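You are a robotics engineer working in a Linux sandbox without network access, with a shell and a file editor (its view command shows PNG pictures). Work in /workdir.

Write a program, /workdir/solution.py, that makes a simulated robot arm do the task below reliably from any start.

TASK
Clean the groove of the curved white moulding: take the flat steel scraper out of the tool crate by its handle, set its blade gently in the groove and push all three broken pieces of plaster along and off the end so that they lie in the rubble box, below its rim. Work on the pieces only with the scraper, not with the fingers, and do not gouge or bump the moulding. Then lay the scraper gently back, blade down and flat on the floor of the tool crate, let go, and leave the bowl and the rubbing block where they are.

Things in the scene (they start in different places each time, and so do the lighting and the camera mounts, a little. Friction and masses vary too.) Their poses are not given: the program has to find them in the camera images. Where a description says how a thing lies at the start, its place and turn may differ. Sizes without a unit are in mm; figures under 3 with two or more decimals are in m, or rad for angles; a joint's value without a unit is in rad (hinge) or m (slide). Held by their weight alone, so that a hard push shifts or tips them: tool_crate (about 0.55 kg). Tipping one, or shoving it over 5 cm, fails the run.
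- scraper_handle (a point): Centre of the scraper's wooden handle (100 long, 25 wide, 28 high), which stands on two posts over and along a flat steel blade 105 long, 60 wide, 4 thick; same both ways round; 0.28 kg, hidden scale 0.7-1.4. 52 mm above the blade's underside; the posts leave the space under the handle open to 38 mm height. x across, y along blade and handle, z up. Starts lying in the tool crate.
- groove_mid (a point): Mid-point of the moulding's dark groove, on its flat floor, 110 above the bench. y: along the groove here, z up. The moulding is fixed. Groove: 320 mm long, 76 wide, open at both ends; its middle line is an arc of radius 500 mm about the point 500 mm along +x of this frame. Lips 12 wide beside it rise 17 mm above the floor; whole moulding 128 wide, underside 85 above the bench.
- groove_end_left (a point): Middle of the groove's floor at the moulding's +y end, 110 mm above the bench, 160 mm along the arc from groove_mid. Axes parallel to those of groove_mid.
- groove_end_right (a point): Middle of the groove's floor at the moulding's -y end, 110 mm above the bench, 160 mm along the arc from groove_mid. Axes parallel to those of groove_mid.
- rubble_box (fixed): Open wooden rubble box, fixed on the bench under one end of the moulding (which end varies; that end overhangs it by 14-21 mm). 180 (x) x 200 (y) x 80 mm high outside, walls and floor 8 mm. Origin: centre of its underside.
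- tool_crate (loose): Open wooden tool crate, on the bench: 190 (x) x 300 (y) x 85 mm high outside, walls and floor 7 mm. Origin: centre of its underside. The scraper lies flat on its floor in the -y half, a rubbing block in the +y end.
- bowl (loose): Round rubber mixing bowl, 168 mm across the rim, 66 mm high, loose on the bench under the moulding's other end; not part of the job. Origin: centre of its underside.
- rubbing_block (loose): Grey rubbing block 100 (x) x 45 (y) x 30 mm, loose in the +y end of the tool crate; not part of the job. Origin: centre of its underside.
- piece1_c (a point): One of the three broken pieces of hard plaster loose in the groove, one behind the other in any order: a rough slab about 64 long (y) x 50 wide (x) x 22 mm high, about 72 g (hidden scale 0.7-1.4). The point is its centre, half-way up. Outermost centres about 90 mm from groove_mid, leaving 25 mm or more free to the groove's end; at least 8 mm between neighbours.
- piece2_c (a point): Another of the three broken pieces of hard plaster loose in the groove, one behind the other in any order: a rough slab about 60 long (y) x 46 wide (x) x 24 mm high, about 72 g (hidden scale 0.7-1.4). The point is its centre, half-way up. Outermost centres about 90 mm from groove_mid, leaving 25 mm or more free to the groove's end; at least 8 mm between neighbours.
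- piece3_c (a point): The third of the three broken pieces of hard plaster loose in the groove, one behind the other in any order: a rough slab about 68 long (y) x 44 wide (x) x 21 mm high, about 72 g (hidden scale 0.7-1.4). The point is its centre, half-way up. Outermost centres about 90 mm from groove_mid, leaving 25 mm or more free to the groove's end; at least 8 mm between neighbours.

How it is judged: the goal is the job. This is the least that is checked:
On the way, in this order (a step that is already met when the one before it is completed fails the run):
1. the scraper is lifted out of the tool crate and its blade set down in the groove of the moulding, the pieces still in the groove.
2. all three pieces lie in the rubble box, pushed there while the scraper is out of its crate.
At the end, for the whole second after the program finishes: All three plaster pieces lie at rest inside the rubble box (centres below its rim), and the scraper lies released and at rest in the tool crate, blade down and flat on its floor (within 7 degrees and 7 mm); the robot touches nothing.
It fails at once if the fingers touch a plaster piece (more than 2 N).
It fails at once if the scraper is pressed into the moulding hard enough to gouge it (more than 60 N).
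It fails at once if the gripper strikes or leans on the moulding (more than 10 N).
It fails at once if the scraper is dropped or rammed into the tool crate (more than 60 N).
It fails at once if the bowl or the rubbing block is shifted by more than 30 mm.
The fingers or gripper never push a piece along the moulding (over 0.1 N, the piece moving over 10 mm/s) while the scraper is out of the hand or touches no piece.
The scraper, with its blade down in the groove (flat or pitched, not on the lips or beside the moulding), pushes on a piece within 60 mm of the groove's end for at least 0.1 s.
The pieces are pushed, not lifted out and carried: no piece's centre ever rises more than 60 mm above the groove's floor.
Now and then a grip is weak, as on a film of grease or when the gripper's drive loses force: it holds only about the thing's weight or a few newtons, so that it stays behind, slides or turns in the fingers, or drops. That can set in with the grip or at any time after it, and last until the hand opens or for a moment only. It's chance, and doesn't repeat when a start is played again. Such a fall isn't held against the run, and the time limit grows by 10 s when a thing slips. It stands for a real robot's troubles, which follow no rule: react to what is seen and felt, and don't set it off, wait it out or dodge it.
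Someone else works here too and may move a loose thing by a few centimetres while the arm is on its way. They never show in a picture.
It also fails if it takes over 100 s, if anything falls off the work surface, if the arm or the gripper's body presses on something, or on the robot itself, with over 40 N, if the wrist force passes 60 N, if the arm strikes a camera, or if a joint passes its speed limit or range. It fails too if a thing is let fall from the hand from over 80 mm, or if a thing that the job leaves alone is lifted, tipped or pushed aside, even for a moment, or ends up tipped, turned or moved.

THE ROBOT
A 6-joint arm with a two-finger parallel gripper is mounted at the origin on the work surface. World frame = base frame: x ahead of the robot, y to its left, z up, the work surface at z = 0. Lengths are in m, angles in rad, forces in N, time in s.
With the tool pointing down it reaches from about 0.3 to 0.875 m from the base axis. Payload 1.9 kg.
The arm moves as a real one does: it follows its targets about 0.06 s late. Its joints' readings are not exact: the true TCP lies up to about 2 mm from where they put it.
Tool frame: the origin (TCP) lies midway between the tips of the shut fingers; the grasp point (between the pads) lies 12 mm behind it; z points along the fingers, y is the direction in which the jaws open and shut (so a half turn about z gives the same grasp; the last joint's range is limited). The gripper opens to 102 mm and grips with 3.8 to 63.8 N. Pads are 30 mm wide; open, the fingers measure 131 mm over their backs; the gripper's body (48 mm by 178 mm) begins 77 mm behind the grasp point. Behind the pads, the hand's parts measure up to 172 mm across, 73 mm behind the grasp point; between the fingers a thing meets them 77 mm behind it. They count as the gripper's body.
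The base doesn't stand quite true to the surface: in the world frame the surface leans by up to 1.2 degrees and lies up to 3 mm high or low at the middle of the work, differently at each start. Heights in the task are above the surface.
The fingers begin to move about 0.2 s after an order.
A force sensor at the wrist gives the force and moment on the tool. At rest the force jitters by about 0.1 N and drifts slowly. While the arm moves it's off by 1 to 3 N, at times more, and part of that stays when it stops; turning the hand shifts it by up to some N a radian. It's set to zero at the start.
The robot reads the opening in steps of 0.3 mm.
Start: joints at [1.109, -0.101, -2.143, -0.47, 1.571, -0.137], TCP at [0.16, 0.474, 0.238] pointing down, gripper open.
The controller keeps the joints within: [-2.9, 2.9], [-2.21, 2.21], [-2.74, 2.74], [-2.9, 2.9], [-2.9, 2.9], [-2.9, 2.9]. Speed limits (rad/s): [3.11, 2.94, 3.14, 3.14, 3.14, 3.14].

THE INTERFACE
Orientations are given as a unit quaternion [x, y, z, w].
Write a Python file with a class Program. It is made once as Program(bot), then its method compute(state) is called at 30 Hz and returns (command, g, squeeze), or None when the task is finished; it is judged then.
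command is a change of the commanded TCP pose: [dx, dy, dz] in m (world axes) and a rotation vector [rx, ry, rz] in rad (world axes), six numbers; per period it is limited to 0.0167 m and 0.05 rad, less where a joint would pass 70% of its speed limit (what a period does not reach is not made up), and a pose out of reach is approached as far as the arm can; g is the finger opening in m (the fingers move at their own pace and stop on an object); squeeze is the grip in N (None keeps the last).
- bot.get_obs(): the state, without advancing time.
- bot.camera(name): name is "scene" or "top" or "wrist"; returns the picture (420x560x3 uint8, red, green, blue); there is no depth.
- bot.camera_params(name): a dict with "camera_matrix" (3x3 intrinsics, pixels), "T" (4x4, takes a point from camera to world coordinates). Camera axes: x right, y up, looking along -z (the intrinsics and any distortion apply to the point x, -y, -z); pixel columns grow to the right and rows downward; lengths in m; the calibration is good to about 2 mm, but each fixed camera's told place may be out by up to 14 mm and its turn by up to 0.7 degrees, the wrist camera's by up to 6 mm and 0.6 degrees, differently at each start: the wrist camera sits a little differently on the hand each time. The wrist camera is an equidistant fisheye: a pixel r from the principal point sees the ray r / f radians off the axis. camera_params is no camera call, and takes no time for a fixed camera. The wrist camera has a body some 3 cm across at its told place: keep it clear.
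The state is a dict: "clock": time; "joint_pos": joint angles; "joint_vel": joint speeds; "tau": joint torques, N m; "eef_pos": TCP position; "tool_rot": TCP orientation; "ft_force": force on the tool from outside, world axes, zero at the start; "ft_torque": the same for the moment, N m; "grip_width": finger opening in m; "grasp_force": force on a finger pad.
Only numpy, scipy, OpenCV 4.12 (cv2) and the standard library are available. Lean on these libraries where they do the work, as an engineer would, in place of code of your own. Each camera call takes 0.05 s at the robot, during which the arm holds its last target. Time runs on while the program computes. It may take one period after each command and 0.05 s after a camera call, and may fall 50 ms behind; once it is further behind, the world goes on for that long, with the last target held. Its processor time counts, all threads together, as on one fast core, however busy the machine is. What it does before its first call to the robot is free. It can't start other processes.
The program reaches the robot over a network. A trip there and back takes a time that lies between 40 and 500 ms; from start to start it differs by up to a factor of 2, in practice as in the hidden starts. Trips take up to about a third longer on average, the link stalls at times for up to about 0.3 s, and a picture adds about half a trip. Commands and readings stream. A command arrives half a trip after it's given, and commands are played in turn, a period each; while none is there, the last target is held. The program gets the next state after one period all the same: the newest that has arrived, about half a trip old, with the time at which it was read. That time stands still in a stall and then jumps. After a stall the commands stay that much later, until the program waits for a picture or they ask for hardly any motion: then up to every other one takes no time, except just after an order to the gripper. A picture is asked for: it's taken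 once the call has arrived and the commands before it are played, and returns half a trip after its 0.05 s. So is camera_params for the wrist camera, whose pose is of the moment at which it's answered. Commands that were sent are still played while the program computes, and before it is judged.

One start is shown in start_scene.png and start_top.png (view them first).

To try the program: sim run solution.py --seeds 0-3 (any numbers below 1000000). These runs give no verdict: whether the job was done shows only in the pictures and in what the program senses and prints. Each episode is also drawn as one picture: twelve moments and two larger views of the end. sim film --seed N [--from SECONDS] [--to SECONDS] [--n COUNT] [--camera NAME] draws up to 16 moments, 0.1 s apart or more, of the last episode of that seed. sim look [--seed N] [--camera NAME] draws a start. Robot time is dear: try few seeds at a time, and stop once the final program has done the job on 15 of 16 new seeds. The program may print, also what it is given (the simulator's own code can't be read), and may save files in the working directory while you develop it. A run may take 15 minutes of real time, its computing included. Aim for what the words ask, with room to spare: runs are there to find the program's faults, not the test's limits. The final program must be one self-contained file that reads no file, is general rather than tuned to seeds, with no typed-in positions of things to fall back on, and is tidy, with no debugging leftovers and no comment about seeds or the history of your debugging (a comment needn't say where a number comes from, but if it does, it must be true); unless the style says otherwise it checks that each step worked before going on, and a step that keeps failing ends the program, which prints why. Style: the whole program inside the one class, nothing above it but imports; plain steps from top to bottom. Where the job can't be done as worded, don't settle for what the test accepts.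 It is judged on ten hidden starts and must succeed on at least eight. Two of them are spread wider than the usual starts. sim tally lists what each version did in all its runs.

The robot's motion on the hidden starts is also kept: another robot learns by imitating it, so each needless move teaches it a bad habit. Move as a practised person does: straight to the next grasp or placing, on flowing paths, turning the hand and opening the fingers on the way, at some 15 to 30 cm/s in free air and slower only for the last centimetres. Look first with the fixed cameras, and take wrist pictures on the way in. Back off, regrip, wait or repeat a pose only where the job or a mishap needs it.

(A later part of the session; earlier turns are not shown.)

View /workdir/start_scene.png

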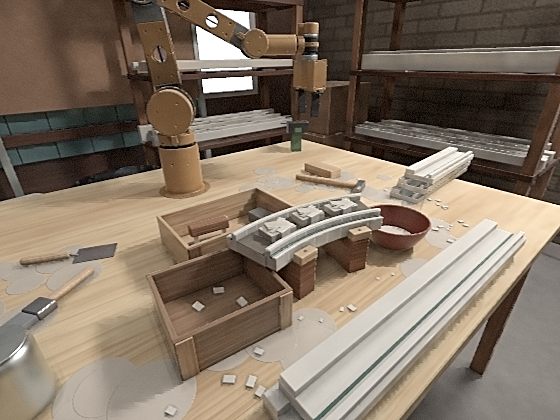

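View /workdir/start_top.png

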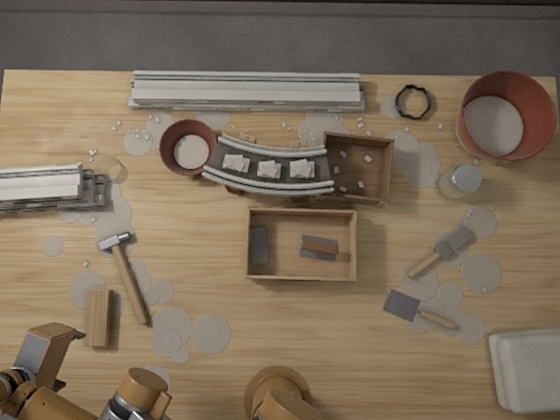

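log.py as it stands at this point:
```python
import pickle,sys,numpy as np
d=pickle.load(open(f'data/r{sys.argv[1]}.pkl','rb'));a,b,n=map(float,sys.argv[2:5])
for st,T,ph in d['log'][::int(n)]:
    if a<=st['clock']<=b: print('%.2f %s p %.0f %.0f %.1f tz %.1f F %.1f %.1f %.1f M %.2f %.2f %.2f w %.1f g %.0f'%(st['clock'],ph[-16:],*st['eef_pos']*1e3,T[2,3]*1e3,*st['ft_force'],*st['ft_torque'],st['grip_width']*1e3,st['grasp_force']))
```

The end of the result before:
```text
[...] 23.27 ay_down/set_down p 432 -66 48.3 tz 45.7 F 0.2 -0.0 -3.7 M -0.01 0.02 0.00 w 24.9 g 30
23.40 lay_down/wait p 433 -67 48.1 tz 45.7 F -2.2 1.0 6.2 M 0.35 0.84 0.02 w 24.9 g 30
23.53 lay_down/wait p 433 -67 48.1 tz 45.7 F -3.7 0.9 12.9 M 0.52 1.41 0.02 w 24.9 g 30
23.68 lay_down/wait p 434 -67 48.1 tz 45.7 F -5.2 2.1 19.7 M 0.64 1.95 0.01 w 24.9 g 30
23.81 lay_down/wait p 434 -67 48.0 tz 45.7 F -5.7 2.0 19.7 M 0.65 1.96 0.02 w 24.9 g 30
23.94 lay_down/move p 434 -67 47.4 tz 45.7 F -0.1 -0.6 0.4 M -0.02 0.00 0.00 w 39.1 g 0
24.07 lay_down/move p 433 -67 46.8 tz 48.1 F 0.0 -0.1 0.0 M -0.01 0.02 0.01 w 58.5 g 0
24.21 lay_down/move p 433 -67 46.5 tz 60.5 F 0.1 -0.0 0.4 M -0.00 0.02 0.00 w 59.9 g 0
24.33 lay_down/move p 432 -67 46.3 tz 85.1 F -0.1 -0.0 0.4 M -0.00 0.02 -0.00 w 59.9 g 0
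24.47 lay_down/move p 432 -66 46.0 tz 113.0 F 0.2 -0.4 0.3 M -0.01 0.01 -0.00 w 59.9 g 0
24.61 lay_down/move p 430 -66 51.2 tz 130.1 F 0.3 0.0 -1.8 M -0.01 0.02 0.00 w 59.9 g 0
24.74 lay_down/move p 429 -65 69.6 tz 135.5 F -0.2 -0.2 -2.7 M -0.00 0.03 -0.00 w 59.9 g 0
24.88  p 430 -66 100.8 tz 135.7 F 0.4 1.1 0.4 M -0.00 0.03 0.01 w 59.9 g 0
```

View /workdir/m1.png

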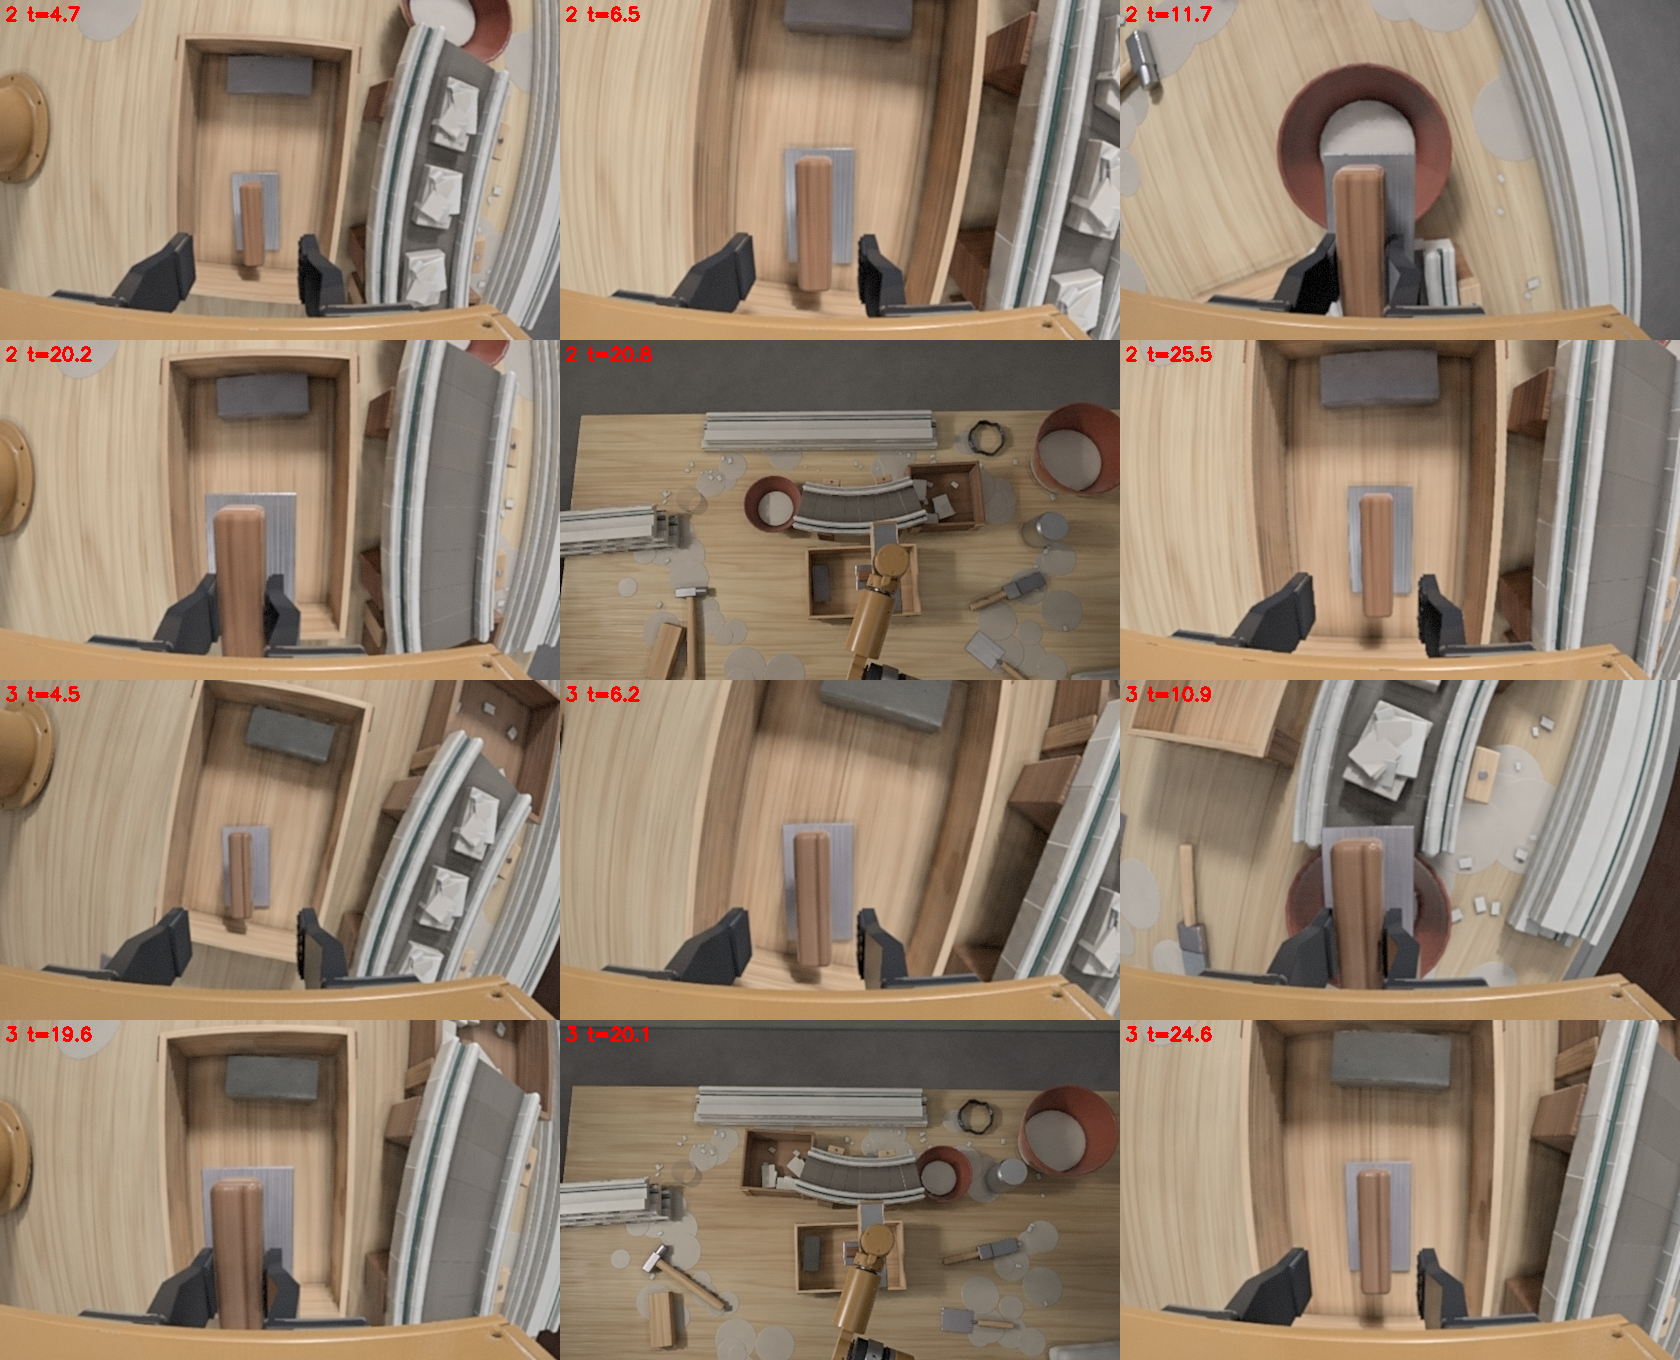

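```bash
cd /workdir; sim film --seed 3 --from 14.5 --to 18.5 --n 16 --camera wrist; python3 log.py 3 11.5 23.5 5
```

View /workdir/pics/film_18_3.png

```text
picture: /workdir/pics/part_0_3.png
11.57 ep/set_down/move p 663 -246 175.6 tz 156.5 F -0.8 1.0 -3.4 M -0.03 0.01 0.01 w 24.9 g 30
11.73 ep/set_down/move p 662 -245 161.8 tz 155.2 F -0.1 0.4 -5.0 M -0.02 0.04 0.00 w 24.9 g 30
11.90 sweep/set_down p 663 -246 158.8 tz 154.4 F 0.5 0.0 -3.4 M -0.02 0.01 0.01 w 24.9 g 30
12.06 sweep/set_down p 663 -245 155.5 tz 153.5 F -0.3 0.1 -4.2 M -0.01 0.03 -0.00 w 24.9 g 30
12.23 sweep/set_down p 663 -246 155.9 tz 152.7 F -0.3 -0.2 -3.6 M -0.02 0.02 0.01 w 24.9 g 30
12.39 sweep/set_down p 663 -246 154.9 tz 151.9 F -0.2 0.4 -3.8 M -0.01 0.02 -0.00 w 24.9 g 30
12.57 sweep/set_down p 663 -245 153.7 tz 151.0 F -0.1 -0.0 -3.9 M -0.02 0.02 -0.00 w 24.9 g 30
12.72 sweep/set_down p 663 -245 152.9 tz 150.2 F -0.1 0.3 -3.9 M -0.02 0.03 0.00 w 24.9 g 30
12.90 sweep p 663 -245 152.7 tz 152.8 F -1.1 0.3 -0.1 M 0.16 0.33 0.04 w 24.9 g 30
13.07 sweep p 664 -246 152.6 tz 153.2 F -2.9 0.7 5.9 M 0.50 0.86 0.10 w 24.9 g 30
13.22 sweep p 664 -245 152.8 tz 153.1 F 0.1 -0.7 -1.6 M -0.10 -0.05 -0.00 w 24.9 g 30
13.40 sweep p 661 -242 152.7 tz 153.1 F -0.3 -1.0 -1.6 M -0.07 -0.06 -0.01 w 24.9 g 30
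13.56 sweep p 659 -235 152.7 tz 153.0 F -0.7 -1.0 -5.6 M -0.06 0.01 0.00 w 24.9 g 30
13.72 sweep p 655 -223 153.4 tz 153.0 F -0.6 -0.8 -4.7 M -0.09 0.01 -0.00 w 24.9 g 30
13.89 sweep p 652 -210 153.9 tz 152.9 F -0.6 -1.5 -4.1 M -0.07 0.00 -0.01 w 24.9 g 30
14.07 sweep p 648 -197 153.7 tz 152.9 F -2.2 -0.9 -3.2 M -0.28 -0.06 0.02 w 24.9 g 30
14.23 sweep p 645 -184 153.7 tz 152.8 F -0.1 -1.2 -4.2 M -0.12 0.03 0.00 w 24.9 g 30
14.40 sweep p 642 -171 153.7 tz 152.8 F -0.2 -0.9 -3.6 M -0.23 0.04 0.01 w 24.9 g 30
14.56 sweep p 640 -159 153.6 tz 152.8 F -0.1 -1.1 -4.1 M -0.17 0.02 0.00 w 24.9 g 30
14.73 sweep p 638 -145 153.6 tz 152.8 F -0.4 -0.1 -3.0 M -0.20 -0.02 -0.02 w 24.9 g 30
14.90 sweep p 636 -132 153.6 tz 152.7 F -0.5 -1.4 -4.1 M -0.21 -0.01 -0.01 w 24.9 g 30
15.07 sweep p 635 -118 153.5 tz 152.7 F -0.5 -1.9 -4.1 M -0.20 -0.02 -0.01 w 24.9 g 30
15.23 sweep p 633 -105 153.5 tz 152.7 F -1.4 -1.4 -4.0 M -0.21 -0.01 -0.01 w 24.9 g 30
15.39 sweep p 633 -92 153.5 tz 152.7 F 1.1 0.7 -4.4 M -0.13 -0.01 -0.01 w 24.9 g 30
15.57 sweep p 632 -78 153.4 tz 152.8 F 0.1 -1.0 -4.0 M -0.16 0.02 -0.00 w 24.9 g 30
15.73 sweep p 633 -65 153.5 tz 152.8 F 1.0 -1.1 -3.8 M -0.14 0.01 -0.00 w 24.9 g 30
15.90 sweep p 633 -52 153.5 tz 152.8 F -0.2 -0.4 -4.5 M -0.15 0.01 -0.01 w 24.9 g 30
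16.07 sweep p 634 -38 153.5 tz 152.8 F -1.6 -0.9 -5.5 M -0.13 0.01 -0.02 w 24.9 g 30
16.23 sweep p 634 -25 153.5 tz 152.9 F 1.4 -1.1 -2.5 M -0.07 0.03 -0.01 w 24.9 g 30
16.39 sweep p 636 -13 154.0 tz 152.9 F -1.2 -1.0 -3.3 M -0.08 0.05 0.01 w 24.9 g 30
16.56 sweep p 638 1 153.9 tz 153.0 F 0.1 -0.8 -3.0 M -0.07 0.10 0.01 w 24.9 g 30
16.73 sweep p 640 14 154.0 tz 153.0 F -0.1 -1.4 -2.0 M -0.08 0.08 0.02 w 24.9 g 30
16.90 sweep p 643 27 154.1 tz 153.1 F -0.8 0.2 -2.3 M -0.09 0.11 0.01 w 24.9 g 30
17.06 sweep p 646 40 154.2 tz 153.1 F -0.3 0.2 0.2 M -0.01 0.12 0.02 w 24.9 g 30
17.23 sweep p 649 52 154.2 tz 153.1 F -0.1 -1.6 -0.1 M -0.18 0.14 0.00 w 24.9 g 30
17.39 ry_to_crate/move p 650 58 154.3 tz 154.3 F -0.4 -1.6 1.9 M -0.25 0.16 0.00 w 24.9 g 30
17.57 ry_to_crate/move p 651 60 154.3 tz 167.9 F -0.8 -1.4 2.7 M -0.29 0.17 -0.00 w 24.9 g 30
17.73 ry_to_crate/move p 651 60 154.3 tz 198.9 F 1.7 -0.4 1.9 M -0.10 -0.38 -0.00 w 24.9 g 30
17.89 ry_to_crate/move p 648 60 158.0 tz 216.5 F -1.3 0.5 -6.1 M -0.02 0.07 0.00 w 24.9 g 30
18.06 ry_to_crate/move p 648 61 186.1 tz 217.2 F 0.8 0.8 -4.4 M 0.05 -0.12 -0.00 w 24.9 g 30
18.23 ry_to_crate/move p 628 50 217.4 tz 217.2 F 2.6 0.1 -1.5 M 0.05 -0.10 -0.00 w 24.9 g 30
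18.40 ry_to_crate/move p 591 30 218.6 tz 217.2 F -1.5 0.3 -3.9 M -0.03 0.05 -0.00 w 24.9 g 30
18.57 ry_to_crate/move p 558 11 217.5 tz 217.2 F 1.4 0.6 -3.3 M -0.02 0.02 0.00 w 24.9 g 30
18.73 ry_to_crate/move p 525 -7 217.6 tz 217.2 F 0.9 0.9 -5.7 M -0.01 0.02 0.00 w 24.9 g 30
18.89 ry_to_crate/move p 493 -25 218.1 tz 217.2 F 1.4 0.7 -4.0 M -0.02 0.00 0.00 w 24.9 g 30
19.07 ry_to_crate/move p 458 -45 218.3 tz 217.2 F 0.5 -0.8 -3.5 M -0.05 0.10 0.00 w 24.9 g 30
20.18 wn/set_down/move p 428 -61 217.7 tz 216.0 F 0.0 0.0 -4.0 M -0.01 0.02 0.01 w 24.9 g 30
20.33 wn/set_down/move p 428 -62 217.8 tz 202.4 F -0.2 0.1 -3.8 M -0.02 0.03 0.00 w 24.9 g 30
20.50 wn/set_down/move p 428 -62 217.8 tz 172.4 F -0.3 0.1 -3.4 M -0.01 0.03 -0.00 w 24.9 g 30
20.67 wn/set_down/move p 430 -62 210.6 tz 139.1 F -0.2 -0.9 -2.8 M -0.01 0.01 -0.01 w 24.9 g 30
20.84 wn/set_down/move p 430 -62 181.6 tz 105.8 F 0.6 -1.2 -1.9 M -0.02 0.02 0.00 w 24.9 g 30
21.01 wn/set_down/move p 430 -62 146.7 tz 75.0 F -0.3 0.7 -4.6 M -0.02 0.03 0.01 w 24.9 g 30
21.18 wn/set_down/move p 430 -62 113.4 tz 59.4 F 1.9 0.8 -3.9 M -0.02 0.03 0.00 w 24.9 g 30
21.34 wn/set_down/move p 430 -62 80.4 tz 52.5 F -0.9 0.8 -5.8 M -0.02 0.00 0.00 w 24.9 g 30
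21.51 wn/set_down/move p 429 -62 58.5 tz 48.3 F -0.3 1.1 -4.5 M 0.00 0.06 -0.00 w 24.9 g 30
21.68 ay_down/set_down p 431 -62 55.2 tz 47.9 F -0.3 -0.1 -3.0 M -0.02 0.00 0.01 w 24.9 g 30
21.84 ay_down/set_down p 431 -62 49.7 tz 47.0 F -0.1 -0.2 -3.9 M -0.01 0.03 -0.00 w 24.9 g 30
22.00 ay_down/set_down p 431 -62 48.7 tz 46.2 F 0.2 0.2 -4.2 M -0.02 0.01 0.00 w 24.9 g 30
22.18 ay_down/set_down p 432 -62 48.6 tz 45.4 F -0.0 -0.1 -3.8 M -0.03 0.02 -0.00 w 24.9 g 30
22.34 ay_down/set_down p 431 -62 47.2 tz 44.5 F -0.4 0.7 -3.7 M -0.01 0.03 0.00 w 24.9 g 30
22.51 ay_down/set_down p 431 -62 46.3 tz 43.7 F -0.3 0.2 -3.6 M -0.01 0.02 -0.00 w 24.9 g 30
22.67 lay_down/wait p 432 -62 45.9 tz 43.4 F -1.3 0.3 2.3 M 0.18 0.45 0.01 w 24.9 g 30
22.84 lay_down/wait p 433 -62 45.9 tz 43.4 F -3.1 0.9 11.1 M 0.39 1.18 0.02 w 24.9 g 30
23.01 lay_down/wait p 433 -62 45.9 tz 43.4 F -3.9 0.9 15.5 M 0.45 1.51 0.02 w 24.9 g 30
23.18 lay_down/move p 433 -62 45.5 tz 43.4 F 0.1 -0.3 0.1 M -0.02 0.02 0.00 w 39.1 g 0
23.33 lay_down/move p 432 -62 44.9 tz 47.7 F 0.5 -0.2 -0.1 M -0.01 0.02 -0.00 w 59.2 g 0
23.50 lay_down/move p 432 -62 44.5 tz 69.0 F 0.3 -0.1 -0.4 M -0.01 0.02 0.00 w 59.9 g 0
```

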